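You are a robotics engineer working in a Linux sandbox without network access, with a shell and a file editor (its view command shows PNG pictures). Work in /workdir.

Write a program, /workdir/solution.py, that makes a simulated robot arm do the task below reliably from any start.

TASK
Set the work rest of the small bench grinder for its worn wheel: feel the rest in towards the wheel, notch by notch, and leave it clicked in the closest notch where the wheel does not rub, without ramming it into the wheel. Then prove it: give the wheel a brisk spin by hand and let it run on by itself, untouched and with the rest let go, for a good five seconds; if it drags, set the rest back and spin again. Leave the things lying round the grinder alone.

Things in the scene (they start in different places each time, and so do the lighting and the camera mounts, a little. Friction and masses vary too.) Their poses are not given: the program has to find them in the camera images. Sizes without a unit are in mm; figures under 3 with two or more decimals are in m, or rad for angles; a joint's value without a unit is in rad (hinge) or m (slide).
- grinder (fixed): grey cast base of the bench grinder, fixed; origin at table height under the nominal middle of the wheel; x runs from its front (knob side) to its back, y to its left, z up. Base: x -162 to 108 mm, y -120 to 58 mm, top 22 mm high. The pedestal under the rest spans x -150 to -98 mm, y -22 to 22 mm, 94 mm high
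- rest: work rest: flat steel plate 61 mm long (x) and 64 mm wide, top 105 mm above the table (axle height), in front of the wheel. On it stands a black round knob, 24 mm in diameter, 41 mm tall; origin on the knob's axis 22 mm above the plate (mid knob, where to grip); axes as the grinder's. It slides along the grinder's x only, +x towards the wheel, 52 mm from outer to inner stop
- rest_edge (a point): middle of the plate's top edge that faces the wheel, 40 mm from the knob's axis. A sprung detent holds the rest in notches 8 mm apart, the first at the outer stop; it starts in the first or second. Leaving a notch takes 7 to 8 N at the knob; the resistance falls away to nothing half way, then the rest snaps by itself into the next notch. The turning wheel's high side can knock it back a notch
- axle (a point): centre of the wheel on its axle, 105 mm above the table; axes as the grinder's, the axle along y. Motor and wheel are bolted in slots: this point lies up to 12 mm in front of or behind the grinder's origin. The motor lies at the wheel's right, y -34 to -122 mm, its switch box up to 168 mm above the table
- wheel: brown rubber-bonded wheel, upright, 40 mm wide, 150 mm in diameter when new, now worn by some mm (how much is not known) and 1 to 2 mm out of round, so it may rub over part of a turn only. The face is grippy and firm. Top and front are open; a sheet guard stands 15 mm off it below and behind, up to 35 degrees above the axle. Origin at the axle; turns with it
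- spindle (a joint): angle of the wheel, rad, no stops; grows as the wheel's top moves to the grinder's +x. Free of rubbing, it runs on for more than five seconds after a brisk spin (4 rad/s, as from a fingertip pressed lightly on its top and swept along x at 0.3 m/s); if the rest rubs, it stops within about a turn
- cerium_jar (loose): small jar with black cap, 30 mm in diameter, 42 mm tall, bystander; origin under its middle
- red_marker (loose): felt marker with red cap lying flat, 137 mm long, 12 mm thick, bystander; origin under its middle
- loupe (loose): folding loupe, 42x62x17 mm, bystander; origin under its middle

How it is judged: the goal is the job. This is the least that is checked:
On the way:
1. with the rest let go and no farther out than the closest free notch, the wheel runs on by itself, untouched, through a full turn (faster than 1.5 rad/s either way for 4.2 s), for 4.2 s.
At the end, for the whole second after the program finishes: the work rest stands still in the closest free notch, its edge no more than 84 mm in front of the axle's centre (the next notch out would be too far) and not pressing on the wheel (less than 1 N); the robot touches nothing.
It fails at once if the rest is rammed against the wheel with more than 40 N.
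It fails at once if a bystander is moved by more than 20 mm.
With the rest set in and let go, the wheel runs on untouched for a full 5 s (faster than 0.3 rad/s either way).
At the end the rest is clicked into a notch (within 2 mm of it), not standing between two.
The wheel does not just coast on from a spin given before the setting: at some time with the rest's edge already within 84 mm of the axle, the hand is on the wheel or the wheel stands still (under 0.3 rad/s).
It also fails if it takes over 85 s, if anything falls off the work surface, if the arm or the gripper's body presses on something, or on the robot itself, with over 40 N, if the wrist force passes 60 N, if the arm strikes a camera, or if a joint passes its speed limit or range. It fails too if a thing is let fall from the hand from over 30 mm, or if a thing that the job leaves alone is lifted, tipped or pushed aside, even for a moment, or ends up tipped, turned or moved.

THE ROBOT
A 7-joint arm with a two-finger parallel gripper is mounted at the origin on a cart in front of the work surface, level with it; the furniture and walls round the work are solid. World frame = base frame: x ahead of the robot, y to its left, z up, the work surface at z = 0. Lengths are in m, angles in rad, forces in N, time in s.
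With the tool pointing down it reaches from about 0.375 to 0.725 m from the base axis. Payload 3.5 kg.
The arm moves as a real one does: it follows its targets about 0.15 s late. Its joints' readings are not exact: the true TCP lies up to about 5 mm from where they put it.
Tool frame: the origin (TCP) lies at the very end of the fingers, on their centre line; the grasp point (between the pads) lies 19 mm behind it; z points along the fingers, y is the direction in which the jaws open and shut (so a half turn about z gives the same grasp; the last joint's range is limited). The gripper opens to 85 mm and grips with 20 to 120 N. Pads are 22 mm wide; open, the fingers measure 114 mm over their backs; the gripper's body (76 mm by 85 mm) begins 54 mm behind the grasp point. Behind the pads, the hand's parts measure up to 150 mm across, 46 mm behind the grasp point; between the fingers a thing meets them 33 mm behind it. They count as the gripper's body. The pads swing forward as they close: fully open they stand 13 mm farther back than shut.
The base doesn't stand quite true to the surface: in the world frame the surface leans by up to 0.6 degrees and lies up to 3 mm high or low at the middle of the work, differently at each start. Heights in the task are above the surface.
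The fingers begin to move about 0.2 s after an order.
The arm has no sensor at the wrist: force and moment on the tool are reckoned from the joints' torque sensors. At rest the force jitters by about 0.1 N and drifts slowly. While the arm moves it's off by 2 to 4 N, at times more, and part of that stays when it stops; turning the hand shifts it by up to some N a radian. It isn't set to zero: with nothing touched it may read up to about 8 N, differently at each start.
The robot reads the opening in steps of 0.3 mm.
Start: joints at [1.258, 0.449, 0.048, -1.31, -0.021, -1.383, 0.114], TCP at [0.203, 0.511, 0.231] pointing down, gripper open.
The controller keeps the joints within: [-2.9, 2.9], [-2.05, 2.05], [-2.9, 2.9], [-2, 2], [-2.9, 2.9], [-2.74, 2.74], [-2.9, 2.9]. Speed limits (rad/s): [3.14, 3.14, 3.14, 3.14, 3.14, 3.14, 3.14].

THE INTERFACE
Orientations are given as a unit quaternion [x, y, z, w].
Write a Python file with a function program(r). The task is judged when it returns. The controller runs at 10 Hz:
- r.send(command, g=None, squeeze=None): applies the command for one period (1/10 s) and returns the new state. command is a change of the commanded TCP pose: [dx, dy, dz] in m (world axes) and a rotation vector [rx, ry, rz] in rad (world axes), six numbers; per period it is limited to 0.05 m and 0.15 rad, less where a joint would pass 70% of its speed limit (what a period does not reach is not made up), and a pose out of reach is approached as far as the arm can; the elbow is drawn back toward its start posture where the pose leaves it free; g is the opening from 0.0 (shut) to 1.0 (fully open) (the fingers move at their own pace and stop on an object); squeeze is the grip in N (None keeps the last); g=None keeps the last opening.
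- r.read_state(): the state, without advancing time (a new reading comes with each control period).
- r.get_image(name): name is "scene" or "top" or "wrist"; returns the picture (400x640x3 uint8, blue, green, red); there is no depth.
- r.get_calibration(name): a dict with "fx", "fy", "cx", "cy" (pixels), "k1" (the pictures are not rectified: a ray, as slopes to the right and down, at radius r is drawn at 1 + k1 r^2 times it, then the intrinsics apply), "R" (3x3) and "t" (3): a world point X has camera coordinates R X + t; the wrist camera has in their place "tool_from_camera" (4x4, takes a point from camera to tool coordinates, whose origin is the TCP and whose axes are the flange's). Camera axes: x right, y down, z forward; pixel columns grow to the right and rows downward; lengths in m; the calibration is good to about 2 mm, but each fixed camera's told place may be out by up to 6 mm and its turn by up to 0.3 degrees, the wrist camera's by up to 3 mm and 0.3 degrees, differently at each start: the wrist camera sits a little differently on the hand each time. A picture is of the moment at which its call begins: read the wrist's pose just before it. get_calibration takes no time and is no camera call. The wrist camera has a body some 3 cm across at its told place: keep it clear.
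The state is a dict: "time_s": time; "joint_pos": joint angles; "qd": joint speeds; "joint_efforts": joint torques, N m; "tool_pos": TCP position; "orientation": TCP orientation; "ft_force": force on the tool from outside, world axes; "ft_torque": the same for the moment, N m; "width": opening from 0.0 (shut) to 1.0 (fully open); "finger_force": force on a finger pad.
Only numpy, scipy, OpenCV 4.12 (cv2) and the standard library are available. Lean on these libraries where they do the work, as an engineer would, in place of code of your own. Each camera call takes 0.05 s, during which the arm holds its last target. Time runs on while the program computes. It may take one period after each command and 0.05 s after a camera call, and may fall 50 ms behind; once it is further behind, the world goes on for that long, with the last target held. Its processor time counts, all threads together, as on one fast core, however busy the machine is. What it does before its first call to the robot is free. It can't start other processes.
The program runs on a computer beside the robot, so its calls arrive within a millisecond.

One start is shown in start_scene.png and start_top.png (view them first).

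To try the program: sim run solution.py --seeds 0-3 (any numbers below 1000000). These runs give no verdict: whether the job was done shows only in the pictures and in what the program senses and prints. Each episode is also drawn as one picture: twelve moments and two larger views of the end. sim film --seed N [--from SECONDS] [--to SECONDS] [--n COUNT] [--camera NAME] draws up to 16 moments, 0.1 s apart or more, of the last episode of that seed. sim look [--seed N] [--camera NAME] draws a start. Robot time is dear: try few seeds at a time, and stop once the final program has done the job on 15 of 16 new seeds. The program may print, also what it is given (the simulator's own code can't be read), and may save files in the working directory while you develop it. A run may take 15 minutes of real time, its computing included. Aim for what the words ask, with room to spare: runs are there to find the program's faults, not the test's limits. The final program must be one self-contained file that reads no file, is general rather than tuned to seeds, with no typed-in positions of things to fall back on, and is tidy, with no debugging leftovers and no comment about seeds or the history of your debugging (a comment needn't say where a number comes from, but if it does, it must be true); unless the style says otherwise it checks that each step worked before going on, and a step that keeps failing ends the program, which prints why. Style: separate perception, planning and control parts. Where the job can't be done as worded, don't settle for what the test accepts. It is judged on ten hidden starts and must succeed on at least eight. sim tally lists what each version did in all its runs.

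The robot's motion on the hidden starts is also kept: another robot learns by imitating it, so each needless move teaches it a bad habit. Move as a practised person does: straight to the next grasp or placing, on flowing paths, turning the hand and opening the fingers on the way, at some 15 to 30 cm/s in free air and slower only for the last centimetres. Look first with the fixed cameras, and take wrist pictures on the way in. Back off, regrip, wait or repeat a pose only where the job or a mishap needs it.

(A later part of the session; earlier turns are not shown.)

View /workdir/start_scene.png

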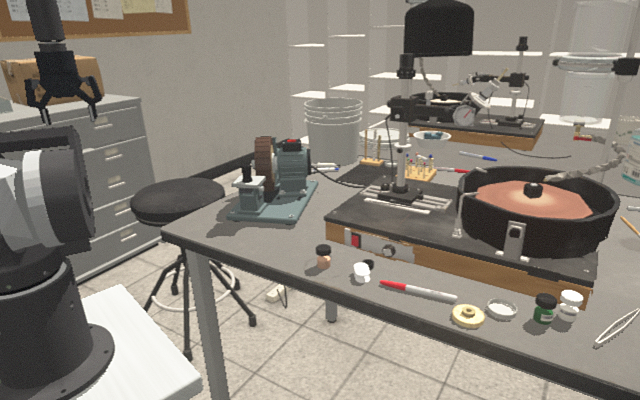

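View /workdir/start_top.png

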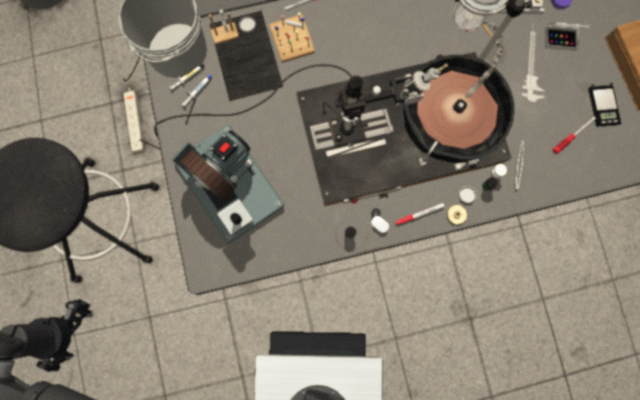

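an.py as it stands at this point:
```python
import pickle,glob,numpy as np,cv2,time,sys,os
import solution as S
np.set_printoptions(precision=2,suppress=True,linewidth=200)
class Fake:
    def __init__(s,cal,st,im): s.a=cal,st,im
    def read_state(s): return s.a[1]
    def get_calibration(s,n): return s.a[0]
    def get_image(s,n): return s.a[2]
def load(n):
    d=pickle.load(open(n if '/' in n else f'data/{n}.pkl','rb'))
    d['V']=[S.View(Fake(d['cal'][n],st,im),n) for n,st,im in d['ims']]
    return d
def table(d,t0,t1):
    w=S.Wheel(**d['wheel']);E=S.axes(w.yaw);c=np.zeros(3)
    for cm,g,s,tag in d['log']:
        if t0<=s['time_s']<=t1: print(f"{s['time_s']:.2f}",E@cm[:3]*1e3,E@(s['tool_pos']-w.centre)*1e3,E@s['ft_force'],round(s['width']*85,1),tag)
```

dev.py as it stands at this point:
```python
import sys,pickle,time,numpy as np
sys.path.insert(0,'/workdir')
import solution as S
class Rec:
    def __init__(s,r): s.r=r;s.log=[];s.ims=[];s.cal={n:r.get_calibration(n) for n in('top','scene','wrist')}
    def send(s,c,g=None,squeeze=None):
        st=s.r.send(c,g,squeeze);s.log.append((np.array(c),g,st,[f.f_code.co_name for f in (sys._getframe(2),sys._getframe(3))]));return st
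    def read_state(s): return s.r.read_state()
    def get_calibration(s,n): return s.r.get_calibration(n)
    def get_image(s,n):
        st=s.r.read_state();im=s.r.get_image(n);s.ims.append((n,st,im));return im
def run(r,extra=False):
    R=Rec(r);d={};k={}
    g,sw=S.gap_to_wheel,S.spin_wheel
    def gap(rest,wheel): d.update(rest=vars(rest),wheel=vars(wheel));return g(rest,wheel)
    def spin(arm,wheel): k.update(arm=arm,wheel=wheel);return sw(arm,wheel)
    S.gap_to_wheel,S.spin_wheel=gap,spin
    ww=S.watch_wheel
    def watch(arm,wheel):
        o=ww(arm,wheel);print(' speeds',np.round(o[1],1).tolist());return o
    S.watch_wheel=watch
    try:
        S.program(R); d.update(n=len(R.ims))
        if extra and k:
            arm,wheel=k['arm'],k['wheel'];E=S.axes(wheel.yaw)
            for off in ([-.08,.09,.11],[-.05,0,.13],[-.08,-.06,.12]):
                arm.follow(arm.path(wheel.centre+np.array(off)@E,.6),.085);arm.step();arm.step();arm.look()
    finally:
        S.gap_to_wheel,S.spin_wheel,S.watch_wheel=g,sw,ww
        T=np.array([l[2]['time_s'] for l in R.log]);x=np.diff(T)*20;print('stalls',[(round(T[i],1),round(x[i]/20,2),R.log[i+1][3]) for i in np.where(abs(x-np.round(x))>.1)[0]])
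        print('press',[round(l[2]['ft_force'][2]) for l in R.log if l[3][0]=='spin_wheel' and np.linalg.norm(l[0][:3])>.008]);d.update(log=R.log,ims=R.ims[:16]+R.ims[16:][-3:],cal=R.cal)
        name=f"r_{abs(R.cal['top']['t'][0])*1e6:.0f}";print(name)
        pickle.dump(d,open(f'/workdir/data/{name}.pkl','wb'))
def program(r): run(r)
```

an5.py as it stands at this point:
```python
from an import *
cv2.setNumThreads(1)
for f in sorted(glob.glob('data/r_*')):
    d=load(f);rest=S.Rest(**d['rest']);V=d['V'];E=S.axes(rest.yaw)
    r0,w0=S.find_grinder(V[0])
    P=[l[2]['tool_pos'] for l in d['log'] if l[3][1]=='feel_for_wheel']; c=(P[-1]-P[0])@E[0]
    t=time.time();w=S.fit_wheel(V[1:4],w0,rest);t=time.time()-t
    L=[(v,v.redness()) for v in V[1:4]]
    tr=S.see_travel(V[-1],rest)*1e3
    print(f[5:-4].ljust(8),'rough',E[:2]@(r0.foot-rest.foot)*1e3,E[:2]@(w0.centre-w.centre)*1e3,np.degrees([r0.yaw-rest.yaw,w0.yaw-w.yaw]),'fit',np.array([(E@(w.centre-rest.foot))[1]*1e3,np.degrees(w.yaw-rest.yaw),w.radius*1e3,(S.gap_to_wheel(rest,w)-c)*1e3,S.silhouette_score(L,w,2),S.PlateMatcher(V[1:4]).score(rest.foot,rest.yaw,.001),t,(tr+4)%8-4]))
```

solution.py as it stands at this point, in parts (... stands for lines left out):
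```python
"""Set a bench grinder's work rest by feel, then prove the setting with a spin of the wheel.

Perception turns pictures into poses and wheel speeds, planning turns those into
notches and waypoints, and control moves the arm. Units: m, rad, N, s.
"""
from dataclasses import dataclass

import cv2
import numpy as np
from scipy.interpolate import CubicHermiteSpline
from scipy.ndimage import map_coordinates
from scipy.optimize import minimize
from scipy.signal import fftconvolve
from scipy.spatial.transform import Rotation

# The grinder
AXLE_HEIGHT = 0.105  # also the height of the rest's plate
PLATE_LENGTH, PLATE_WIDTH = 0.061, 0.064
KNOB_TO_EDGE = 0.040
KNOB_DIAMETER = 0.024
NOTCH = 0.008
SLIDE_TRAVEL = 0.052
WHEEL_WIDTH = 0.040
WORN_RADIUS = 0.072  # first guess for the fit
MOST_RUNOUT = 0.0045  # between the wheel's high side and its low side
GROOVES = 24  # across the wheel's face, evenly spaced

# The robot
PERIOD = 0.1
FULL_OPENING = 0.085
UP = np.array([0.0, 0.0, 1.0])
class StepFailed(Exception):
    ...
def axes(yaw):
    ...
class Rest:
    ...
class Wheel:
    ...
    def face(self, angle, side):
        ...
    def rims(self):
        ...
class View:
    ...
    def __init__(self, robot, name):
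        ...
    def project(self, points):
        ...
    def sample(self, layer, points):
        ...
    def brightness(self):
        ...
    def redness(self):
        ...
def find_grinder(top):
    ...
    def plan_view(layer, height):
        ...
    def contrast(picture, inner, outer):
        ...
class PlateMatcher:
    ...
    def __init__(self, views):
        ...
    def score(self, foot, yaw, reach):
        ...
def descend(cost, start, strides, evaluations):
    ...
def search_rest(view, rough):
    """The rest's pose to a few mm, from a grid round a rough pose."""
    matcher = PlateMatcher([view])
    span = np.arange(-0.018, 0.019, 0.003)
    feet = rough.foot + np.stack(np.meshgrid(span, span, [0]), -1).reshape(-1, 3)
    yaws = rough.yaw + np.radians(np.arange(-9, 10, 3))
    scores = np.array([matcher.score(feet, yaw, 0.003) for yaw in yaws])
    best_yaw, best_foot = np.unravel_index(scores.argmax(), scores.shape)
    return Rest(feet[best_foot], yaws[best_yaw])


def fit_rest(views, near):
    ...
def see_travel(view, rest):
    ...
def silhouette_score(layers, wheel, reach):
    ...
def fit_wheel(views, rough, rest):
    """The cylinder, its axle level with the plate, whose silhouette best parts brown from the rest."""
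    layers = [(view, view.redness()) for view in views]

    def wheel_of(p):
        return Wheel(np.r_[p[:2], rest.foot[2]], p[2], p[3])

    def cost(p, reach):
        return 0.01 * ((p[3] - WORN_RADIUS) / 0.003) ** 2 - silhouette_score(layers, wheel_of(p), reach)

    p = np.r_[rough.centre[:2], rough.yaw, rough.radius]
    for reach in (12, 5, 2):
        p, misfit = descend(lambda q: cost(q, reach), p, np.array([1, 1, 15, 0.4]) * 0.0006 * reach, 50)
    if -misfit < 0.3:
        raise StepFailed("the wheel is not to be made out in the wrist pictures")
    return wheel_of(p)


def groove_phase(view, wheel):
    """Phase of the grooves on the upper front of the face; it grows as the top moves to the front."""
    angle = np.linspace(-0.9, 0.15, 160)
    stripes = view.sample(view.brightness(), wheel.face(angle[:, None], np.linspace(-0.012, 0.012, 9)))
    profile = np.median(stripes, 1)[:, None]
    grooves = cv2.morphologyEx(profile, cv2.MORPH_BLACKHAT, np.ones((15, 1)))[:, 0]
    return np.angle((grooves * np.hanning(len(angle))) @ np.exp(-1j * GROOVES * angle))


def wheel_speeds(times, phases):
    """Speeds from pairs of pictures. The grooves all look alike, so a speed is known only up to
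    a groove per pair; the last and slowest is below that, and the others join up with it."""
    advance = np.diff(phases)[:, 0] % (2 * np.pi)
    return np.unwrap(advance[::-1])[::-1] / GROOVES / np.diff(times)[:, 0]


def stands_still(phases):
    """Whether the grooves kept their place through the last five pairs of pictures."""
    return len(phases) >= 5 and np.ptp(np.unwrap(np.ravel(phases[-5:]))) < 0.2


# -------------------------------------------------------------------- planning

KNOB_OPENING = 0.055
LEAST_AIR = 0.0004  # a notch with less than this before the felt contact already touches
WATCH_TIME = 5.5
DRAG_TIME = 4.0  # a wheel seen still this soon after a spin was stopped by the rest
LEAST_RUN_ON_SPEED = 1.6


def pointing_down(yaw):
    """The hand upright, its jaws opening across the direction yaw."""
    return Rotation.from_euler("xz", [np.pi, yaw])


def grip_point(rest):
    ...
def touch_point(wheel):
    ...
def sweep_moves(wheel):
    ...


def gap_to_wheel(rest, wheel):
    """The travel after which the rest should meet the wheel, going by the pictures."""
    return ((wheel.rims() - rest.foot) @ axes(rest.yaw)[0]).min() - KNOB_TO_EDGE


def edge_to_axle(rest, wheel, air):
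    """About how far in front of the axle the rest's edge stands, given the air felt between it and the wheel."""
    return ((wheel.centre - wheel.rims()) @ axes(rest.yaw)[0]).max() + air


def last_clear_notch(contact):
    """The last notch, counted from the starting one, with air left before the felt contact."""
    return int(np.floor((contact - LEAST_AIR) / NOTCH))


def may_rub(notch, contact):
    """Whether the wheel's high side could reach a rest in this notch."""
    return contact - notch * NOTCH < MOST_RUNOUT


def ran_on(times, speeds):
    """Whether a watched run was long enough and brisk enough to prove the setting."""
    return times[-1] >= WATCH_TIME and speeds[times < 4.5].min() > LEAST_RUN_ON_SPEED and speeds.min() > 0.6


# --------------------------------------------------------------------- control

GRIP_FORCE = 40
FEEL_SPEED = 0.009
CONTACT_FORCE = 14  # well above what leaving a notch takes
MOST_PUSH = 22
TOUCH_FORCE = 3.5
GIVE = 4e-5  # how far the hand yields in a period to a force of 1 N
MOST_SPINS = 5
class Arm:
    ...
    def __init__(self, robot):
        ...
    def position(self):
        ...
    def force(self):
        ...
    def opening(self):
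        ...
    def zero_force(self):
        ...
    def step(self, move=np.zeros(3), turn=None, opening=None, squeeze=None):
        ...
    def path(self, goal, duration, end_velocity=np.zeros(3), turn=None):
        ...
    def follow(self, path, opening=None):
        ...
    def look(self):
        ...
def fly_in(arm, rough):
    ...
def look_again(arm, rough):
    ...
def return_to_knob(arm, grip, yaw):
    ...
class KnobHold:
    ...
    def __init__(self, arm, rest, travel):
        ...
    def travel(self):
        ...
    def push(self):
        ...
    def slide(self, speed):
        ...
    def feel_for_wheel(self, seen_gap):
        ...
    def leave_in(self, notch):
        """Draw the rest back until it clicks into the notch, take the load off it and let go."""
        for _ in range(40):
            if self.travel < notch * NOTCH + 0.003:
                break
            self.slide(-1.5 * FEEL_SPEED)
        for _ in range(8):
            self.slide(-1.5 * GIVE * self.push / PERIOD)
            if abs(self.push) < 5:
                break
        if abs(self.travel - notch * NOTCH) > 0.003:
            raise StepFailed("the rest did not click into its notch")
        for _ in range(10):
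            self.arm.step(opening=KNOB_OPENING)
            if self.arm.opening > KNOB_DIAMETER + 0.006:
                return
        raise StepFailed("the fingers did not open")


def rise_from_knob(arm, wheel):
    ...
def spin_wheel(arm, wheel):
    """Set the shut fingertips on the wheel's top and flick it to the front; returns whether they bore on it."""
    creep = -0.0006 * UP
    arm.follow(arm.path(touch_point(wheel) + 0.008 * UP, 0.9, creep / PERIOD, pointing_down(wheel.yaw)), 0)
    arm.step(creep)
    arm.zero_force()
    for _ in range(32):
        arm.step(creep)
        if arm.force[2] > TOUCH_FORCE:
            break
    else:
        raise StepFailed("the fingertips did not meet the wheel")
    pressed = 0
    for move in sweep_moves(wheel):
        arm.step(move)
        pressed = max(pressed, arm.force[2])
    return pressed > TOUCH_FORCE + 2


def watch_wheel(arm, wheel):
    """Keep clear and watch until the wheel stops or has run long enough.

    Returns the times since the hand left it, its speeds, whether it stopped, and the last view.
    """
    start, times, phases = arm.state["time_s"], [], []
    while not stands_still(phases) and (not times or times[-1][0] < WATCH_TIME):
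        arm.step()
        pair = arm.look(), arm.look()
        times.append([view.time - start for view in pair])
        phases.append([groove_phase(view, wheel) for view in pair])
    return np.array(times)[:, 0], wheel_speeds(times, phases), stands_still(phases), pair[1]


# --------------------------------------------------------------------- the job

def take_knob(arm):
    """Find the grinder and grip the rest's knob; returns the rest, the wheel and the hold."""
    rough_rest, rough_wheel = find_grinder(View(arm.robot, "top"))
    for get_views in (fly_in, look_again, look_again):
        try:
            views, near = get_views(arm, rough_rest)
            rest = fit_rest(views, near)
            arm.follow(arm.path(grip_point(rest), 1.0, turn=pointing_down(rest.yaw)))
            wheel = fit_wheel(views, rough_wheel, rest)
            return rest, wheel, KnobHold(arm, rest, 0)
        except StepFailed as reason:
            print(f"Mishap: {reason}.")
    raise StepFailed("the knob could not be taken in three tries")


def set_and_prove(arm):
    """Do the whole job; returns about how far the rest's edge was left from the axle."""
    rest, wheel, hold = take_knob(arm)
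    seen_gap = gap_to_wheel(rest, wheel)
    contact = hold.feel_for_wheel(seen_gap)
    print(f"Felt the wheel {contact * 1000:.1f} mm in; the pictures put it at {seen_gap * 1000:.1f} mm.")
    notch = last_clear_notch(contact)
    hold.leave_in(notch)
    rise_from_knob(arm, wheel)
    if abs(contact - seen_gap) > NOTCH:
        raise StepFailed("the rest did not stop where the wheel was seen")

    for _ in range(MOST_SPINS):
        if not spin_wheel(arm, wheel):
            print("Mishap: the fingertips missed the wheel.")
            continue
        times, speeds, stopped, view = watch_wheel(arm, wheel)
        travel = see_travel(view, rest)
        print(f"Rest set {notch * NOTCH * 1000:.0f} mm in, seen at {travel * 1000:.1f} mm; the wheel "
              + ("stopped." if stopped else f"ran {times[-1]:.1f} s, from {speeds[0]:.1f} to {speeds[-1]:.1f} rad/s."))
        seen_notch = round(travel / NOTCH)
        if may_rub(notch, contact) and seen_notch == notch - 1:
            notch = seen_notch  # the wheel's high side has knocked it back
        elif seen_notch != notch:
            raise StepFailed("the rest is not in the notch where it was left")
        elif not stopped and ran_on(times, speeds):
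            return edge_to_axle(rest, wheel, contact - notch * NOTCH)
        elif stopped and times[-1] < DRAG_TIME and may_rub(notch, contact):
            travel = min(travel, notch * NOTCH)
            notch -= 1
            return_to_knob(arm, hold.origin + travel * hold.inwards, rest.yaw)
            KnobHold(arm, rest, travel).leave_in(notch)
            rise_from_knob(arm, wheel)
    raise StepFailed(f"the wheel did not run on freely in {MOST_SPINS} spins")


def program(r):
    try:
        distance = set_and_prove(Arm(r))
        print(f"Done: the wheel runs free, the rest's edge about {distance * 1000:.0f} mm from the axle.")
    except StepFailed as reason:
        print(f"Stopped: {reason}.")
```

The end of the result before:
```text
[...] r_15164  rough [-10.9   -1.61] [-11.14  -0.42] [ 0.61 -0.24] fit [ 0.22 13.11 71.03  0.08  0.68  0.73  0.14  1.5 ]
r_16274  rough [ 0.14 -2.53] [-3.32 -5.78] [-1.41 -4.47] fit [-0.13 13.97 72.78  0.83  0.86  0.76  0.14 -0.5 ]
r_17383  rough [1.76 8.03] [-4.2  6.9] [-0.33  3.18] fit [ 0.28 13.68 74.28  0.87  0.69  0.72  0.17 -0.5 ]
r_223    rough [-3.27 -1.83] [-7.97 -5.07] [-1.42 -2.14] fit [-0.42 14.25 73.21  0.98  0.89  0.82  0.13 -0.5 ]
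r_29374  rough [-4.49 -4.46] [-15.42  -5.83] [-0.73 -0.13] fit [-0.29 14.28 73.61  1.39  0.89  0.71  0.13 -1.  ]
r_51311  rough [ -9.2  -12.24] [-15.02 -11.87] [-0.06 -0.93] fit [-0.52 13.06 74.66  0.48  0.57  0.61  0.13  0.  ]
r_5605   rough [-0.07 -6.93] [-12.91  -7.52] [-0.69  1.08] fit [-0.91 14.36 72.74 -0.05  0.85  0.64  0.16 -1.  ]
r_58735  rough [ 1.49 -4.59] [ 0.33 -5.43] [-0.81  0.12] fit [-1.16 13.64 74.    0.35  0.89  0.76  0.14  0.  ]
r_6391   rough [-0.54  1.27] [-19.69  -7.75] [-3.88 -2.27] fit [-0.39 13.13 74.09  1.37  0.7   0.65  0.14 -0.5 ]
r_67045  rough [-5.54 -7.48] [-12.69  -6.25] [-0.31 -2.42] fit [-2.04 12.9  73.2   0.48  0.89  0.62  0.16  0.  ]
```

```bash
cd /workdir; python3 - <<'E'
s=open('solution.py').read()
def rep(a,b):
    global s
    assert s.count(a)==1,a
    s=s.replace(a,b)
rep("np.arange(-0.018, 0.019, 0.003)","np.arange(-0.024, 0.025, 0.003)")
rep("return 0.01 * ((p[3]","return 0.04 * ((p[3]")
rep("WORN_RADIUS = 0.072  # first guess for the fit","WORN_RADIUS = 0.0725  # the guess that the fit starts from and leans towards")
rep('''    p = np.r_[rough.centre[:2], rough.yaw, rough.radius]
    for reach in (12, 5, 2):''','''    centres = rough.centre + np.arange(-0.016, 0.033, 0.008)[:, None] * axes(rough.yaw)[0]
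    p = min((np.r_[centre[:2], rough.yaw, rough.radius] for centre in centres), key=lambda q: cost(q, 12))
    for reach in (12, 5, 2):''')
rep("wheel = fit_wheel(views, rough_wheel, rest)","moved = rough_wheel.centre + rest.foot - rough_rest.foot\n            wheel = fit_wheel(views, replace(rough_wheel, centre=moved), rest)")
rep("from dataclasses import dataclass","from dataclasses import dataclass, replace")
rep("touch_point(wheel) + 0.008 * UP","touch_point(wheel) + 0.009 * UP")
rep("for _ in range(32):","for _ in range(40):")
rep('''
import cv2
import numpy as np''','''
import cv2
import numpy as np''')
a=s.index("def wheel_speeds"); b=s.index("# -------------------------------------------------------------------- planning")
s=s[:a]+'''class RunOn:
    """The wheel's run after a spin, measured from pairs of pictures."""

    def __init__(self, wheel, start):
        self.wheel, self.start = wheel, start
        self.times, self.phases = np.empty((0, 2)), np.empty((0, 2))

    def add(self, pair):
        self.times = np.vstack([self.times, [view.time - self.start for view in pair]])
        self.phases = np.vstack([self.phases, [groove_phase(view, self.wheel) for view in pair]])

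    @property
    def duration(self):
        return self.times.max(initial=0)

    @property
    def speeds(self):
        """The grooves look alike, so a speed is known only up to a groove per pair of pictures.
        The last and slowest is taken to be below that, and the others join up with it."""
        advance = np.diff(self.phases)[:, 0] % (2 * np.pi)
        return np.unwrap(advance[::-1])[::-1] / GROOVES / np.diff(self.times)[:, 0]

    @property
    def stopped(self):
        return len(self.phases) >= 5 and np.ptp(np.unwrap(self.phases[-5:].ravel())) < 0.2

    @property
    def sharpest_check(self):
        """The most speed lost from one pair to the next but one, once the hand has come to rest."""
        speeds = self.speeds[1:]
        return (speeds[:-2] - speeds[2:]).max(initial=0)


'''+s[b:]
rep('''DRAG_TIME = 4.0  # a wheel seen still this soon after a spin was stopped by the rest
LEAST_RUN_ON_SPEED = 1.6
''','''DRAG_TIME = 4.0  # a wheel seen still this soon after a spin was stopped by the rest
RUB_CHECK = 0.45  # a sharper loss of speed than the bearings cause
''')
a=s.index("def ran_on"); b=s.index("# --------------------------------------------------------------------- control")
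s=s[:a]+'''def drags(run):
    """A hard rub stops the wheel; a light one only checks its speed once a turn."""
    return run.sharpest_check > RUB_CHECK or (run.stopped and run.duration < DRAG_TIME)


def ran_on(run):
    """Whether the run was long enough and brisk enough to prove the setting."""
    brisk = run.speeds[run.times[:, 0] < 4.5].min() > 1.6 and run.speeds.min() > 0.6
    return brisk and not run.stopped and run.duration >= WATCH_TIME


'''+s[b:]
a=s.index("def watch_wheel"); b=s.index("# --------------------------------------------------------------------- the job")
s=s[:a]+'''def watch_wheel(arm, wheel, rub_possible):
    """Keep clear and watch until the wheel drags or has run long enough; returns its run and the last view."""
    run = RunOn(wheel, arm.state["time_s"])
    while True:
        arm.step()
        pair = arm.look(), arm.look()
        run.add(pair)
        if run.stopped or run.duration >= WATCH_TIME or (rub_possible and drags(run)):
            return run, pair[1]


'''+s[b:]
a=s.index("        times, speeds, stopped, view = watch"); b=s.index('    raise StepFailed(f"the wheel did not run on')
s=s[:a]+'''        rub_possible = may_rub(notch, contact)
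        run, view = watch_wheel(arm, wheel, rub_possible)
        shift = see_travel(view, rest) - notch * NOTCH
        print(f"Spun the wheel with the rest {notch * NOTCH * 1000:.0f} mm in (seen {shift * 1000:+.1f} mm from that).")
        if rub_possible and round(shift / NOTCH) == -1:
            print("The wheel's high side knocked the rest back a notch.")
            notch -= 1
        elif abs(shift) > 0.6 * NOTCH:
            raise StepFailed("the rest is not in the notch where it was left")
        elif rub_possible and drags(run):
            print(f"It {'stopped' if run.stopped else 'rubbed'}: setting the rest back.")
            return_to_knob(arm, hold.origin + notch * NOTCH * hold.inwards, rest.yaw)
            KnobHold(arm, rest, notch * NOTCH).leave_in(notch - 1)
            rise_from_knob(arm, wheel)
            notch -= 1
        elif ran_on(run):
            print(f"It ran {run.duration:.1f} s, from {run.speeds[0]:.1f} to {run.speeds[-1]:.1f} rad/s, "
                  f"its sharpest check {run.sharpest_check:.2f} rad/s.")
            return edge_to_axle(rest, wheel, contact - notch * NOTCH)
        else:
            print("Mishap: the spin was too weak.")
'''+s[b:]
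rep("def program(r):\n","def program(r):\n    cv2.setNumThreads(1)\n")
open('solution.py','w').write(s)
s=open('dev.py').read()
s=s.replace("def watch(arm,wheel):","def watch(arm,wheel,rp):").replace("o=ww(arm,wheel);print(' speeds',np.round(o[1],1).tolist())","o=ww(arm,wheel,rp);print(' speeds',np.round(o[0].speeds,2).tolist())")
open('dev.py','w').write(s)
s=open('an5.py').read()
s=s.replace("    t=time.time();w=","    t1=time.time();nr=S.search_rest(V[2],r0);t1=time.time()-t1;rest=S.fit_rest(V[1:4],nr);print(round(t1,3),(rest.foot-d['rest']['foot'])*1e3,end=' ');w0=S.replace(w0,centre=w0.centre+rest.foot-r0.foot)\n    t=time.time();w=")
open('an5.py','w').write(s)
E
OPENBLAS_NUM_THREADS=1 python3 an5.py;  awk 'length>120' solution.py; sim run dev.py --seeds 100,102,103
```

```text
0.046 [0. 0. 0.] r_1436   rough [-8.19 -3.94] [-22.55  -8.37] [-3.44 -4.13] fit [ 0.17 14.44 73.99  0.96  0.85  0.67  0.14  3.  ]
0.029 [0. 0. 0.] r_15164  rough [-10.9   -1.61] [-2.36  2.02] [0.61 1.15] fit [-0.62 11.72 73.16  0.2   0.7   0.73  0.16  1.5 ]
0.031 [0. 0. 0.] r_16274  rough [ 0.14 -2.53] [-4.24 -3.31] [-1.41 -4.18] fit [-0.07 13.68 73.47  0.94  0.87  0.76  0.15 -0.5 ]
0.028 [0. 0. 0.] r_17383  rough [1.76 8.03] [-5.31 -1.18] [-0.33  2.62] fit [ 0.33 14.24 73.56  0.9   0.7   0.72  0.15 -0.5 ]
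0.028 [0. 0. 0.] r_223    rough [-3.27 -1.83] [-4.46 -2.91] [-1.42 -1.55] fit [-0.75 13.67 72.79  1.17  0.89  0.82  0.14 -0.5 ]
0.027 [0. 0. 0.] r_29374  rough [-4.49 -4.46] [-10.27  -1.09] [-0.73  0.47] fit [-0.57 13.68 73.    1.35  0.89  0.71  0.14 -1.  ]
0.033 [0. 0. 0.] r_51311  rough [ -9.2  -12.24] [-5.03  0.32] [-0.06 -1.12] fit [-0.47 13.24 73.9   0.42  0.58  0.61  0.14  0.  ]
0.057 [0. 0. 0.] r_5605   rough [-0.07 -6.93] [-15.18  -0.99] [-0.69  1.49] fit [-0.51 13.94 74.28  0.82  0.9   0.64  0.16 -1.  ]
0.028 [0. 0. 0.] r_58735  rough [ 1.49 -4.59] [-0.52 -0.71] [-0.81  0.23] fit [-1.3  13.52 73.4   0.31  0.88  0.76  0.14  0.  ]
0.03 [0. 0. 0.] r_6391   rough [-0.54  1.27] [-18.75  -8.68] [-3.88 -1.84] fit [-0.73 12.7  73.69  1.38  0.7   0.65  0.14 -0.5 ]
0.029 [0. 0. 0.] r_67045  rough [-5.54 -7.48] [-6.97  1.34] [-0.31 -2.42] fit [-2.15 12.9  73.01  0.48  0.89  0.62  0.14  0.  ]
seed 100: ran (30.6 s)
  peaks (forces smoothed over 0.04 s; joint_speed as a share of its limit): {'wrist_N': 20.39, 'joint_speed': 0.51}
  printed:
    Felt the wheel 35.0 mm in; the pictures put it at 35.6 mm.
     speeds [5.27, 5.02, 4.82, 4.92, 4.66, 4.63, 4.3, 4.32, 4.0, 4.45, 4.4, 4.36, 4.07, 3.87]
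    Spun the wheel with the rest 32 mm in (seen -0.5 mm from that).
    It rubbed: setting the rest back.
     speeds [5.15, 4.88, 4.89, 4.74, 4.67, 4.82, 4.59, 4.59, 4.23, 4.4, 4.11, 4.02, 3.95, 4.03, 3.84, 3.9, 3.68, 3.63, 3.61, 3.58, 3.22, 3.33, 3.32, 3.28, 3.33, 3.2, 3.06, 3.1]
    Spun the wheel with the rest 24 mm in (seen -0.5 mm from that).
    It ran 5.6 s, from 5.2 to 3.1 rad/s, its sharpest check 0.39 rad/s.
    Done: the wheel runs free, the rest's edge about 88 mm from the axle.
    stalls []
    press [15, 17, 9, -3, -2, 14, 17, 11, -1, -1]
    r_51311
seed 102: ran (26.3 s)
  peaks (forces smoothed over 0.04 s; joint_speed as a share of its limit): {'wrist_N': 20.23, 'joint_speed': 0.41}
  printed:
    Felt the wheel 25.3 mm in; the pictures put it at 25.6 mm.
     speeds [3.89, 3.85, 3.8, 3.79, 3.73, 3.67, 3.58, 3.52, 2.8]
    Spun the wheel with the rest 24 mm in (seen -0.5 mm from that).
    It rubbed: setting the rest back.
     speeds [5.39, 5.26, 5.11, 4.94, 4.9, 4.91, 4.89, 4.85, 4.71, 4.53, 4.39, 4.31, 4.34, 4.25, 4.26, 4.2, 4.13, 3.99, 3.85, 3.74, 3.64, 3.61, 3.55, 3.57, 3.52, 3.42, 3.39, 3.23]
    Spun the wheel with the rest 16 mm in (seen +0.5 mm from that).
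    It ran 5.6 s, from 5.4 to 3.2 rad/s, its sharpest check 0.32 rad/s.
    Done: the wheel runs free, the rest's edge about 85 mm from the axle.
    stalls []
    press [18, 19, 13, -2, 0, 17, 19, 14, -2, -1]
    r_58735
seed 103: ran (29.7 s)
  peaks (forces smoothed over 0.04 s; joint_speed as a share of its limit): {'wrist_N': 20.91, 'joint_speed': 0.36}
  printed:
    Felt the wheel 35.3 mm in; the pictures put it at 36.1 mm.
     speeds [5.52, 5.07, 4.89, 4.8, 4.85, 4.79, 4.86, 4.71, 4.53, 4.04]
    Spun the wheel with the rest 32 mm in (seen -0.5 mm from that).
    It rubbed: setting the rest back.
     speeds [5.11, 5.12, 5.07, 5.02, 4.85, 4.66, 4.54, 4.51, 4.47, 4.49, 4.47, 4.3, 4.21, 4.08, 3.9, 3.84, 3.88, 3.82, 3.84, 3.69, 3.59, 3.58, 3.43, 3.26, 3.23, 3.07, 3.06, 3.04]
    Spun the wheel with the rest 24 mm in (seen +0.0 mm from that).
    It ran 5.6 s, from 5.1 to 3.0 rad/s, its sharpest check 0.35 rad/s.
    Done: the wheel runs free, the rest's edge about 88 mm from the axle.
    stalls []
    press [20, 24, 20, 0, 3, 19, 20, 15, 2, 2]
    r_17383
seed 100 drawn, picture: /workdir/pics/film_40_100.png
seed 102 drawn, picture: /workdir/pics/film_40_102.png
seed 103 drawn, picture: /workdir/pics/film_40_103.png
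3 run
```

```bash
cd /workdir; mkdir -p old; mv data/r_* old/; sed -i 's/ims=R.ims\[:16\]+R.ims\[16:\]\[-3:\]/ims=R.ims[:66]/' dev.py; cat > dev_norub.py <<'E'
import sys; sys.path.insert(0,'/workdir')
import dev
dev.S.RUB_CHECK=9
def program(r): dev.run(r)
E
sim run dev_norub.py --seeds 100,103,104; python3 -c "
from an import *
rows=[]
for f in sorted(glob.glob('data/r_*')):
    d=load(f);rows.append(np.hstack([cv2.resize(d['V'][k].image[:260,200:400],None,fx=1.6,fy=1.6) for k in (8,9,30,50)]))
cv2.imwrite('a.png',np.vstack(rows))"
```

View /workdir/a.png

```text
seed 100: ran (20.3 s)
  peaks (forces smoothed over 0.04 s; joint_speed as a share of its limit): {'wrist_N': 19.91, 'joint_speed': 0.5}
  printed:
    Felt the wheel 35.0 mm in; the pictures put it at 35.6 mm.
     speeds [5.27, 5.02, 4.82, 4.92, 4.66, 4.63, 4.3, 4.32, 4.0, 4.45, 4.4, 4.36, 4.07, 3.87, 3.78, 3.64, 3.61, 3.6, 3.65, 3.73, 3.42, 3.44, 3.55, 3.15, 3.26, 3.04, 3.14, 2.94]
    Spun the wheel with the rest 32 mm in (seen -0.5 mm from that).
    It ran 5.5 s, from 5.3 to 2.9 rad/s, its sharpest check 0.48 rad/s.
    Done: the wheel runs free, the rest's edge about 80 mm from the axle.
    stalls []
    press [15, 17, 9, -3, -2]
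    r_51311
seed 103: ran (20.4 s)
  peaks (forces smoothed over 0.04 s; joint_speed as a share of its limit): {'wrist_N': 20.91, 'joint_speed': 0.36}
  printed:
    Felt the wheel 35.3 mm in; the pictures put it at 36.1 mm.
     speeds [5.52, 5.07, 4.89, 4.8, 4.85, 4.79, 4.86, 4.71, 4.53, 4.04, 3.97, 3.89, 3.77, 3.77, 3.71, 3.74, 3.65, 3.51, 3.28, 2.88, 2.8, 2.76, 2.69, 2.62, 2.58, 2.51, 2.49, 2.4]
    Spun the wheel with the rest 32 mm in (seen -0.5 mm from that).
    It ran 5.6 s, from 5.5 to 2.4 rad/s, its sharpest check 0.67 rad/s.
    Done: the wheel runs free, the rest's edge about 80 mm from the axle.
    stalls []
    press [20, 24, 20, 0, 3]
    r_17383
seed 104: ran (18.8 s)
  peaks (forces smoothed over 0.04 s; joint_speed as a share of its limit): {'wrist_N': 19.74, 'joint_speed': 0.48}
  printed:
    Felt the wheel 20.8 mm in; the pictures put it at 21.5 mm.
     speeds [4.96, 4.94, 4.95, 4.92, 4.86, 4.69, 4.51, 4.43, 4.31, 4.27, 4.28, 4.27, 4.22, 4.08, 3.92, 3.82, 3.7, 3.64, 3.6, 3.57, 3.54, 3.49, 3.41, 3.33, 3.17, 3.1, 3.02, 2.92]
    Spun the wheel with the rest 16 mm in (seen +1.5 mm from that).
    It ran 5.5 s, from 5.0 to 2.9 rad/s, its sharpest check 0.35 rad/s.
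    Done: the wheel runs free, the rest's edge about 81 mm from the axle.
    stalls []
    press [20, 22, 12, 0, 2]
    r_38001
seed 100 drawn, picture: /workdir/pics/film_43_100.png
seed 103 drawn, picture: /workdir/pics/film_43_103.png
seed 104 drawn, picture: /workdir/pics/film_43_104.png
3 run
```

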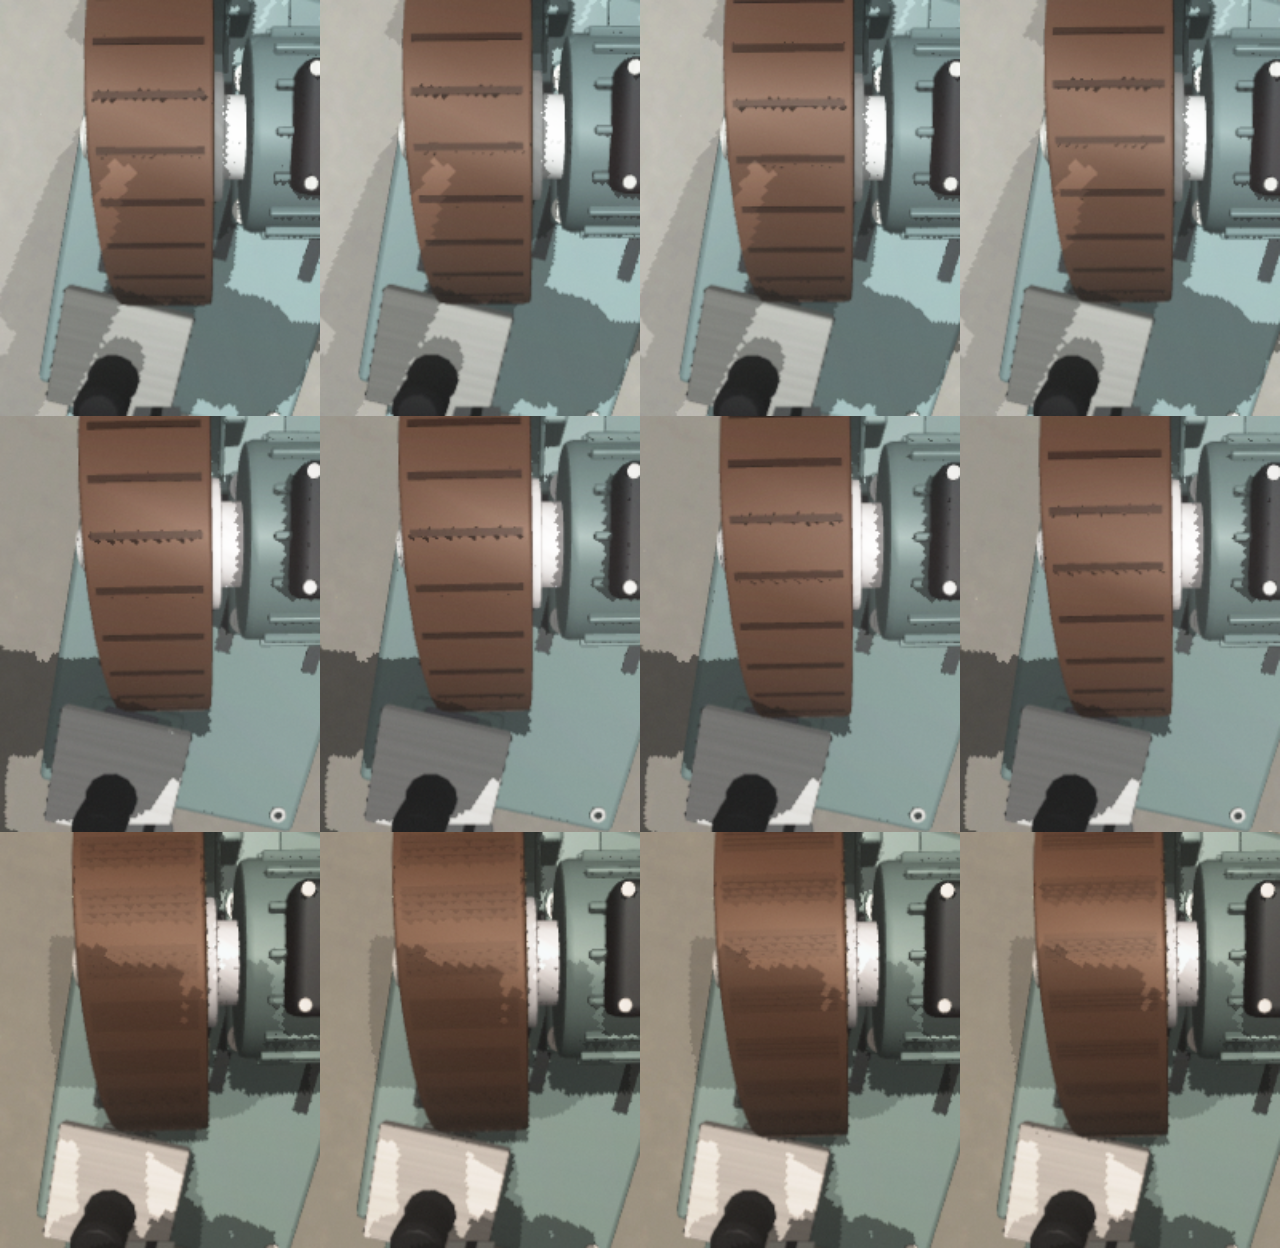

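```bash
cd /workdir; cat > an6.py <<'E'
from an import *
from scipy.signal import detrend
for f in sorted(glob.glob('data/r_*')):
    d=load(f);w=S.Wheel(**d['wheel']);V=d['V'][4:60];E=S.axes(w.yaw)
    t=np.array([v.time for v in V]).reshape(-1,2)
    C=[];X=[]
    for v in V:
        x=np.linspace(-.012,.008,81)-w.radius
        P=w.centre+np.stack(np.broadcast_arrays(x[:,None],np.linspace(-.014,.008,12),.01),-1)@E
        p=v.sample(v.redness(),P).mean(1); g=np.maximum(np.diff(p),0)**2; X.append(g@x[1:]/g.sum()+w.radius)
        a=np.linspace(-.9,.3,160)
        pr=v.sample(v.brightness(),w.face(a[:,None],np.linspace(-.014,.014,15))).mean(1)
        C.append((detrend(pr)*np.hanning(160))@np.exp(-1j*24*a))
    C=np.array(C);X=np.array(X);print(f,'amp',abs(C.mean()),abs(C-C.mean())[::6]); print(X[::2]*1e3)
    for k in (0,1,1.2):
        ph=(np.angle(C-C.mean())+k*24*X/w.radius).reshape(-1,2)
        sp=np.unwrap((np.diff(ph)[:,0]%(2*np.pi))[::-1])[::-1]/24/np.diff(t)[:,0]
        dt=np.diff(t[:,0]);pred=(sp[1:]+sp[:-1])/2*dt*24
        adv=pred[:,None]+(np.diff(ph,axis=0)-pred[:,None]+np.pi)%(2*np.pi)-np.pi
        s2=adv.mean(1)/24/dt
        print(k,'short',-(sp[2:]-sp[:-2]));print(k,'long ',-(s2[2:]-s2[:-2]))
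E
python3 an6.py
```

```text
data/r_17383.pkl amp 0.9120880194775509 [2.31 2.61 2.76 2.51 2.4  2.41 2.3  2.86 2.77 3.01]
[-3.3  -3.37 -2.95 -1.89 -1.18 -1.66 -2.33 -2.78 -3.93 -3.23 -2.49 -1.94 -1.57 -1.53 -1.77 -2.36 -3.19 -3.16 -3.99 -2.97 -2.93 -2.36 -1.8  -1.34 -1.02 -1.23 -1.48 -1.73]
0 short [ 0.73  0.16  0.03  0.17  0.04 -0.04  0.35  0.86  0.69  0.19  0.2   0.12 -0.03 -0.23 -0.22  0.26  0.75  0.83  0.19 -0.26 -0.05  0.09  0.12  0.23  0.37  0.47]
0 long  [ 0.56  0.05  0.06  0.13 -0.    0.21  0.5   0.54  0.41  0.18  0.1   0.06  0.06  0.07  0.13  0.27  0.61  0.59  0.26  0.17  0.12  0.1   0.09  0.1   0.1 ]
1 short [ 0.64  0.01  0.09  0.33  0.15 -0.01  0.27  0.82  0.77  0.13  0.05  0.05  0.08 -0.11 -0.28  0.44  0.75  0.75  0.27 -0.39 -0.09  0.12  0.19  0.28  0.37  0.48]
1 long  [ 0.48  0.06  0.17  0.21 -0.01  0.23  0.42  0.43  0.4   0.19  0.14  0.12  0.11  0.09  0.12  0.25  0.53  0.55  0.26  0.14  0.14  0.12  0.14  0.13  0.1 ]
1.2 short [ 0.62 -0.03  0.11  0.36  0.17 -0.    0.25  0.81  0.78  0.11  0.02  0.04  0.1  -0.09 -0.29  0.47  0.75  0.73  0.28 -0.42 -0.09  0.13  0.2   0.29  0.37  0.49]
1.2 long  [ 0.46  0.06  0.19  0.23 -0.01  0.23  0.41  0.4   0.4   0.19  0.15  0.14  0.12  0.09  0.11  0.25  0.51  0.55  0.26  0.14  0.14  0.12  0.15  0.14  0.1 ]
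data/r_38001.pkl amp 0.2710159072251592 [2.18 2.56 2.47 2.34 2.39 2.43 2.31 2.37 2.76 2.56]
[ 0.65  1.77  1.45  0.31 -0.73 -1.22 -1.26 -0.02  1.09  1.45  1.47  0.86 -0.49 -1.41 -1.62 -1.03 -0.07  1.14  1.68  1.48  0.97  0.51 -0.66 -1.19 -1.39 -1.01 -0.77  0.22]
0 short [-0.06  0.06  0.12  0.21  0.31  0.22  0.27  0.24 -0.11  0.    0.24  0.23  0.22  0.25  0.28  0.16 -0.1   0.05  0.27 -0.02  0.03  0.31  0.16  0.16  0.34  0.1 ]
0 long  [-0.01  0.1   0.2   0.24  0.31  0.28  0.1   0.06  0.08  0.06  0.11  0.24  0.27  0.26  0.21  0.11  0.06  0.09  0.09  0.07  0.16  0.21  0.22  0.21  0.18]
1 short [0.14 0.15 0.09 0.15 0.17 0.17 0.26 0.23 0.08 0.14 0.15 0.07 0.11 0.16 0.23 0.26 0.13 0.12 0.18 0.06 0.14 0.22 0.13 0.15 0.12 0.07]
1 long  [0.14 0.14 0.15 0.17 0.21 0.2  0.16 0.16 0.14 0.12 0.13 0.17 0.17 0.19 0.19 0.16 0.13 0.14 0.13 0.12 0.14 0.15 0.16 0.16 0.16]
1.2 short [0.18 0.17 0.08 0.13 0.14 0.17 0.26 0.22 0.12 0.17 0.13 0.04 0.09 0.14 0.22 0.28 0.17 0.13 0.16 0.08 0.16 0.2  0.13 0.14 0.08 0.07]
1.2 long  [0.16 0.14 0.14 0.15 0.19 0.19 0.17 0.18 0.16 0.13 0.13 0.15 0.15 0.17 0.18 0.17 0.15 0.15 0.14 0.13 0.14 0.14 0.14 0.15 0.16]
data/r_51311.pkl amp 0.9591036444739248 [0.99 1.22 1.13 1.23 1.32 1.44 1.41 1.5  1.64 1.58]
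[ 0.82  2.06  1.38 -0.01 -0.92 -0.75 -0.35  1.04  1.82  1.96  1.46  0.33 -0.8  -1.21 -0.85 -0.07  0.91  1.84  2.14  1.67  0.7  -0.17 -0.54 -1.24 -0.59 -0.45  0.7   1.36]
0 short [ 0.12  0.12  0.29  0.25  0.3   0.21  0.04  0.13 -0.07  0.18  0.32  0.09  0.22  0.3   0.24  0.05 -0.06  0.02  0.2   0.23 -0.06  0.26  0.23  0.21  0.28 -0.04]
0 long  [0.06 0.13 0.3  0.25 0.25 0.23 0.05 0.05 0.08 0.06 0.18 0.28 0.27 0.21 0.15 0.08 0.05 0.07 0.11 0.14 0.17 0.22 0.22 0.19 0.16]
1 short [ 0.37  0.16  0.22  0.16  0.21  0.19  0.06  0.22  0.07  0.2   0.2  -0.01  0.2   0.25  0.17  0.08  0.1   0.18  0.23  0.1  -0.03  0.2   0.14  0.16  0.29  0.08]
1 long  [0.21 0.14 0.2  0.16 0.18 0.21 0.14 0.14 0.15 0.09 0.13 0.19 0.19 0.17 0.15 0.15 0.15 0.14 0.11 0.11 0.14 0.15 0.17 0.16 0.14]
1.2 short [ 0.42  0.16  0.21  0.14  0.19  0.18  0.06  0.24  0.1   0.2   0.17 -0.03  0.2   0.24  0.15  0.08  0.14  0.22  0.24  0.07 -0.03  0.19  0.12  0.15  0.29  0.1 ]
1.2 long  [0.24 0.14 0.17 0.14 0.16 0.2  0.16 0.16 0.17 0.09 0.12 0.17 0.17 0.16 0.15 0.16 0.17 0.15 0.12 0.11 0.14 0.14 0.15 0.16 0.14]
```

```bash
cd /workdir; python3 - <<'E'
s=open('solution.py').read()
def rep(a,b):
    global s
    assert s.count(a)==1,a
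    s=s.replace(a,b)
a=s.index("def groove_phase"); b=s.index("# -------------------------------------------------------------------- planning")
s=s[:a]+'''def groove_wave(view, wheel):
    """The grooves' pattern as a complex number, whose angle grows as the top moves to the front."""
    angle = np.linspace(-0.9, 0.3, 160)
    shade = view.sample(view.brightness(), wheel.face(angle[:, None], np.linspace(-0.014, 0.014, 15))).mean(1)
    return (detrend(shade) * np.hanning(len(angle))) @ np.exp(-1j * GROOVES * angle)


def front_sway(view, wheel):
    """How far behind its fitted place the front of the out-of-round wheel appears."""
    back = np.linspace(-0.012, 0.008, 81)
    local = np.stack(np.broadcast_arrays(back[:, None] - wheel.radius, np.linspace(-0.014, 0.008, 12), 0.01), -1)
    redness = view.sample(view.redness(), wheel.centre + local @ axes(wheel.yaw)).mean(1)
    return np.average(back[1:], weights=np.maximum(np.diff(redness), 1e-6) ** 2)


class RunOn:
    """The wheel's run after a spin, measured from pairs of pictures."""

    def __init__(self, wheel, start):
        self.wheel, self.start = wheel, start
        self.times, self.waves, self.sways = [], [], []

    def add(self, pair):
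        self.times.append([view.time - self.start for view in pair])
        self.waves.append([groove_wave(view, self.wheel) for view in pair])
        self.sways.append([front_sway(view, self.wheel) for view in pair])

    @property
    def duration(self):
        return self.times[-1][0]

    @property
    def stopped(self):
        """Whether grooves and outline both kept their place through the last five pairs."""
        waves = np.array(self.waves[-5:])
        return len(waves) == 5 and abs(waves - waves.mean()).max() < 0.3 and np.ptp(self.sways[-5:]) < 0.001

    def phases(self):
        """Groove phases, rid of standing shadows (the centre of the waves' circle) and of the sway."""
        waves = np.ravel(self.waves)
        circle = np.linalg.lstsq(np.c_[2 * waves.real, 2 * waves.imag, np.ones(len(waves))], abs(waves) ** 2)[0]
        phases = np.angle(np.array(self.waves) - complex(*circle[:2]))
        return phases + GROOVES * np.array(self.sways) / self.wheel.radius

    def speeds(self):
        """The times and speeds from each pair to the next.

        The grooves look alike, so the two pictures of a pair give a rough speed only up to a whole
        groove; the last and slowest is taken to be under one, and the others join up with it. The
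        rough speeds then tell how many grooves passed between the pairs.
        """
        times, phases = np.array(self.times), self.phases()
        rough = np.unwrap(np.diff(phases)[::-1, 0] % (2 * np.pi))[::-1] / np.diff(times)[:, 0]
        rough = median_filter(rough, 3, mode="nearest")
        spans = np.diff(times, axis=0)
        expected = (rough[1:] + rough[:-1])[:, None] / 2 * spans
        advance = expected + np.angle(np.exp(1j * (np.diff(phases, axis=0) - expected)))
        return times[1:, 0], (advance / spans).mean(1) / GROOVES

    def sharpest_check(self):
        """The most speed lost over two pairs, once the hand and its camera have come to rest."""
        times, speeds = self.speeds()
        speeds = speeds[times > 0.8]
        return (speeds[:-2] - speeds[2:]).max()


'''+s[b:]
rep("import map_coordinates","import map_coordinates, median_filter")
rep("import fftconvolve","import detrend, fftconvolve")
rep('''DRAG_TIME = 4.0  # a wheel seen still this soon after a spin was stopped by the rest
RUB_CHECK = 0.45 ''','''RUB_CHECK = 0.34 ''')
rep("return run.sharpest_check > RUB_CHECK or (run.stopped and run.duration < DRAG_TIME)","return run.stopped or run.sharpest_check() > RUB_CHECK")
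a=s.index("    brisk = run.speeds"); b=s.index("\n\n# --------------------------------------------------------------------- control")
s=s[:a]+'''    if run.stopped:
        return False
    times, speeds = run.speeds()
    return speeds[times < 4.5].min() > 1.6 and 0.6 < speeds[-1] < speeds[0]
'''+s[b:]
rep("def watch_wheel(arm, wheel, rub_possible):","def watch_wheel(arm, wheel):")
rep("until the wheel drags or","until the wheel stops or")
rep(" or (rub_possible and drags(run)):",":")
rep("watch_wheel(arm, wheel, rub_possible)","watch_wheel(arm, wheel)")
a=s.index('            print(f"It ran {run'); b=s.index('        else:\n            print("Mishap: the spin')
s=s[:a]+'''            speeds = run.speeds()[1]
            print(f"It ran {run.duration:.1f} s, from {speeds[0]:.1f} to {speeds[-1]:.1f} rad/s, "
                  f"its sharpest check {run.sharpest_check():.2f} rad/s.")
            return
'''+s[b:]
rep('''print(f"It {'stopped' if run.stopped else 'rubbed'}: setting the rest back.")''','''how = "stopped" if run.stopped else f"was checked by {run.sharpest_check():.2f} rad/s"
            print(f"It {how}: setting the rest back.")''')
a=s.index("def edge_to_axle"); b=s.index("def last_clear_notch"); s=s[:a]+s[b:]
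rep('"""Do the whole job; returns about how far the rest\'s edge was left from the axle."""','"""Feel the rest in, then spin the wheel, setting the rest back if it drags."""')
rep("distance = set_and_prove","set_and_prove")
rep('''print(f"Done: the wheel runs free, the rest's edge about {distance * 1000:.0f} mm from the axle.")''','''print("Done: the rest is set and the wheel runs free.")''')
open('solution.py','w').write(s)
s=open('dev.py').read()
s=s.replace("def watch(arm,wheel,rp):","def watch(arm,wheel):").replace("o=ww(arm,wheel,rp);print(' speeds',np.round(o[0].speeds,2).tolist())","o=ww(arm,wheel)")
open('dev.py','w').write(s)
E
awk 'length>120' solution.py; cat > an7.py <<'E'
from an import *
cv2.setNumThreads(1)
for f in sorted(glob.glob('data/r_*'))+['old/r_1436.pkl','old/r_16274.pkl','old/r_15164.pkl']:
    d=load(f);w=S.Wheel(**d['wheel']);V=d['V'][4:60 if f[0]=='d' else 16];run=S.RunOn(w,V[0].time-.1);st=[];t=time.time()
    for i in range(0,len(V)-1,2): run.add(V[i:i+2]);st.append(int(run.stopped))
    print(f,(time.time()-t)/len(st),st)
    if f[0]=='d': s=run.speeds()[1];print(s,s[:-2]-s[2:],run.sharpest_check(),S.ran_on(run),S.drags(run))
    else: print(np.array(run.sways).ravel()*1e3,abs(np.ravel(run.waves)-run.waves[-1][-1]))
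E
python3 an7.py
```

```text
data/r_17383.pkl 0.014854661055973597 [0, 0, 0, 0, 0, 0, 0, 0, 0, 0, 0, 0, 0, 0, 0, 0, 0, 0, 0, 0, 0, 0, 0, 0, 0, 0, 0, 0]
[5.38 5.03 4.93 4.87 4.78 4.75 4.71 4.55 4.3  4.05 3.95 3.88 3.81 3.75 3.7  3.63 3.56 3.43 3.04 2.84 2.79 2.71 2.65 2.59 2.51 2.46 2.41] [0.44 0.16 0.15 0.12 0.07 0.2  0.41 0.5  0.35 0.17 0.13 0.12 0.12 0.12 0.14 0.21 0.52 0.58 0.25 0.14 0.14 0.12 0.14 0.13 0.1 ] 0.5822682588273973 True True
data/r_38001.pkl 0.008413655417306083 [0, 0, 0, 0, 0, 0, 0, 0, 0, 0, 0, 0, 0, 0, 0, 0, 0, 0, 0, 0, 0, 0, 0, 0, 0, 0, 0, 0]
[5.02 4.93 4.85 4.82 4.74 4.61 4.54 4.44 4.33 4.29 4.23 4.15 4.07 3.99 3.91 3.82 3.73 3.64 3.58 3.52 3.47 3.37 3.33 3.23 3.17 3.07 3.  ] [0.17 0.1  0.12 0.21 0.2  0.17 0.21 0.14 0.1  0.15 0.16 0.16 0.16 0.18 0.18 0.17 0.16 0.13 0.1  0.14 0.14 0.14 0.16 0.16 0.17] 0.20856331722229093 True False
data/r_51311.pkl 0.00874178750174386 [0, 0, 0, 0, 0, 0, 0, 0, 0, 0, 0, 0, 0, 0, 0, 0, 0, 0, 0, 0, 0, 0, 0, 0, 0, 0, 0, 0]
[5.11 4.91 4.87 4.78 4.72 4.6  4.53 4.42 4.35 4.29 4.23 4.17 4.08 4.   3.9  3.83 3.76 3.68 3.6  3.54 3.5  3.43 3.34 3.29 3.18 3.12 3.05] [0.24 0.13 0.15 0.19 0.18 0.18 0.18 0.13 0.12 0.12 0.15 0.17 0.18 0.16 0.14 0.15 0.17 0.14 0.09 0.11 0.16 0.14 0.16 0.17 0.13] 0.18691003787730676 True False
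old/r_1436.pkl 0.00850212574005127 [0, 0, 0, 0, 0, 1]
[-3.69 -3.49 -3.49 -3.58 -3.41 -3.43 -3.52 -3.58 -3.62 -3.53 -3.53 -3.65] [4.3  0.06 0.13 0.13 0.14 0.09 0.11 0.08 0.03 0.07 0.05 0.  ]
old/r_16274.pkl 0.014156858126322428 [0, 0, 0, 0, 0, 0]
[ 0.03  0.   -0.69 -0.96 -2.09 -2.3  -2.91 -2.68 -2.7  -2.66 -2.7  -2.66] [5.97 6.2  5.83 6.01 5.92 5.88 5.14 1.5  0.05 0.15 0.17 0.  ]
old/r_15164.pkl 0.008851011594136557 [0, 0, 0, 0, 0, 1]
[-2.29 -2.14 -1.95 -1.96 -1.97 -1.95 -1.9  -1.91 -1.94 -1.92 -1.9  -1.93] [0.71 0.36 0.05 0.02 0.07 0.05 0.02 0.06 0.04 0.03 0.02 0.  ]
```

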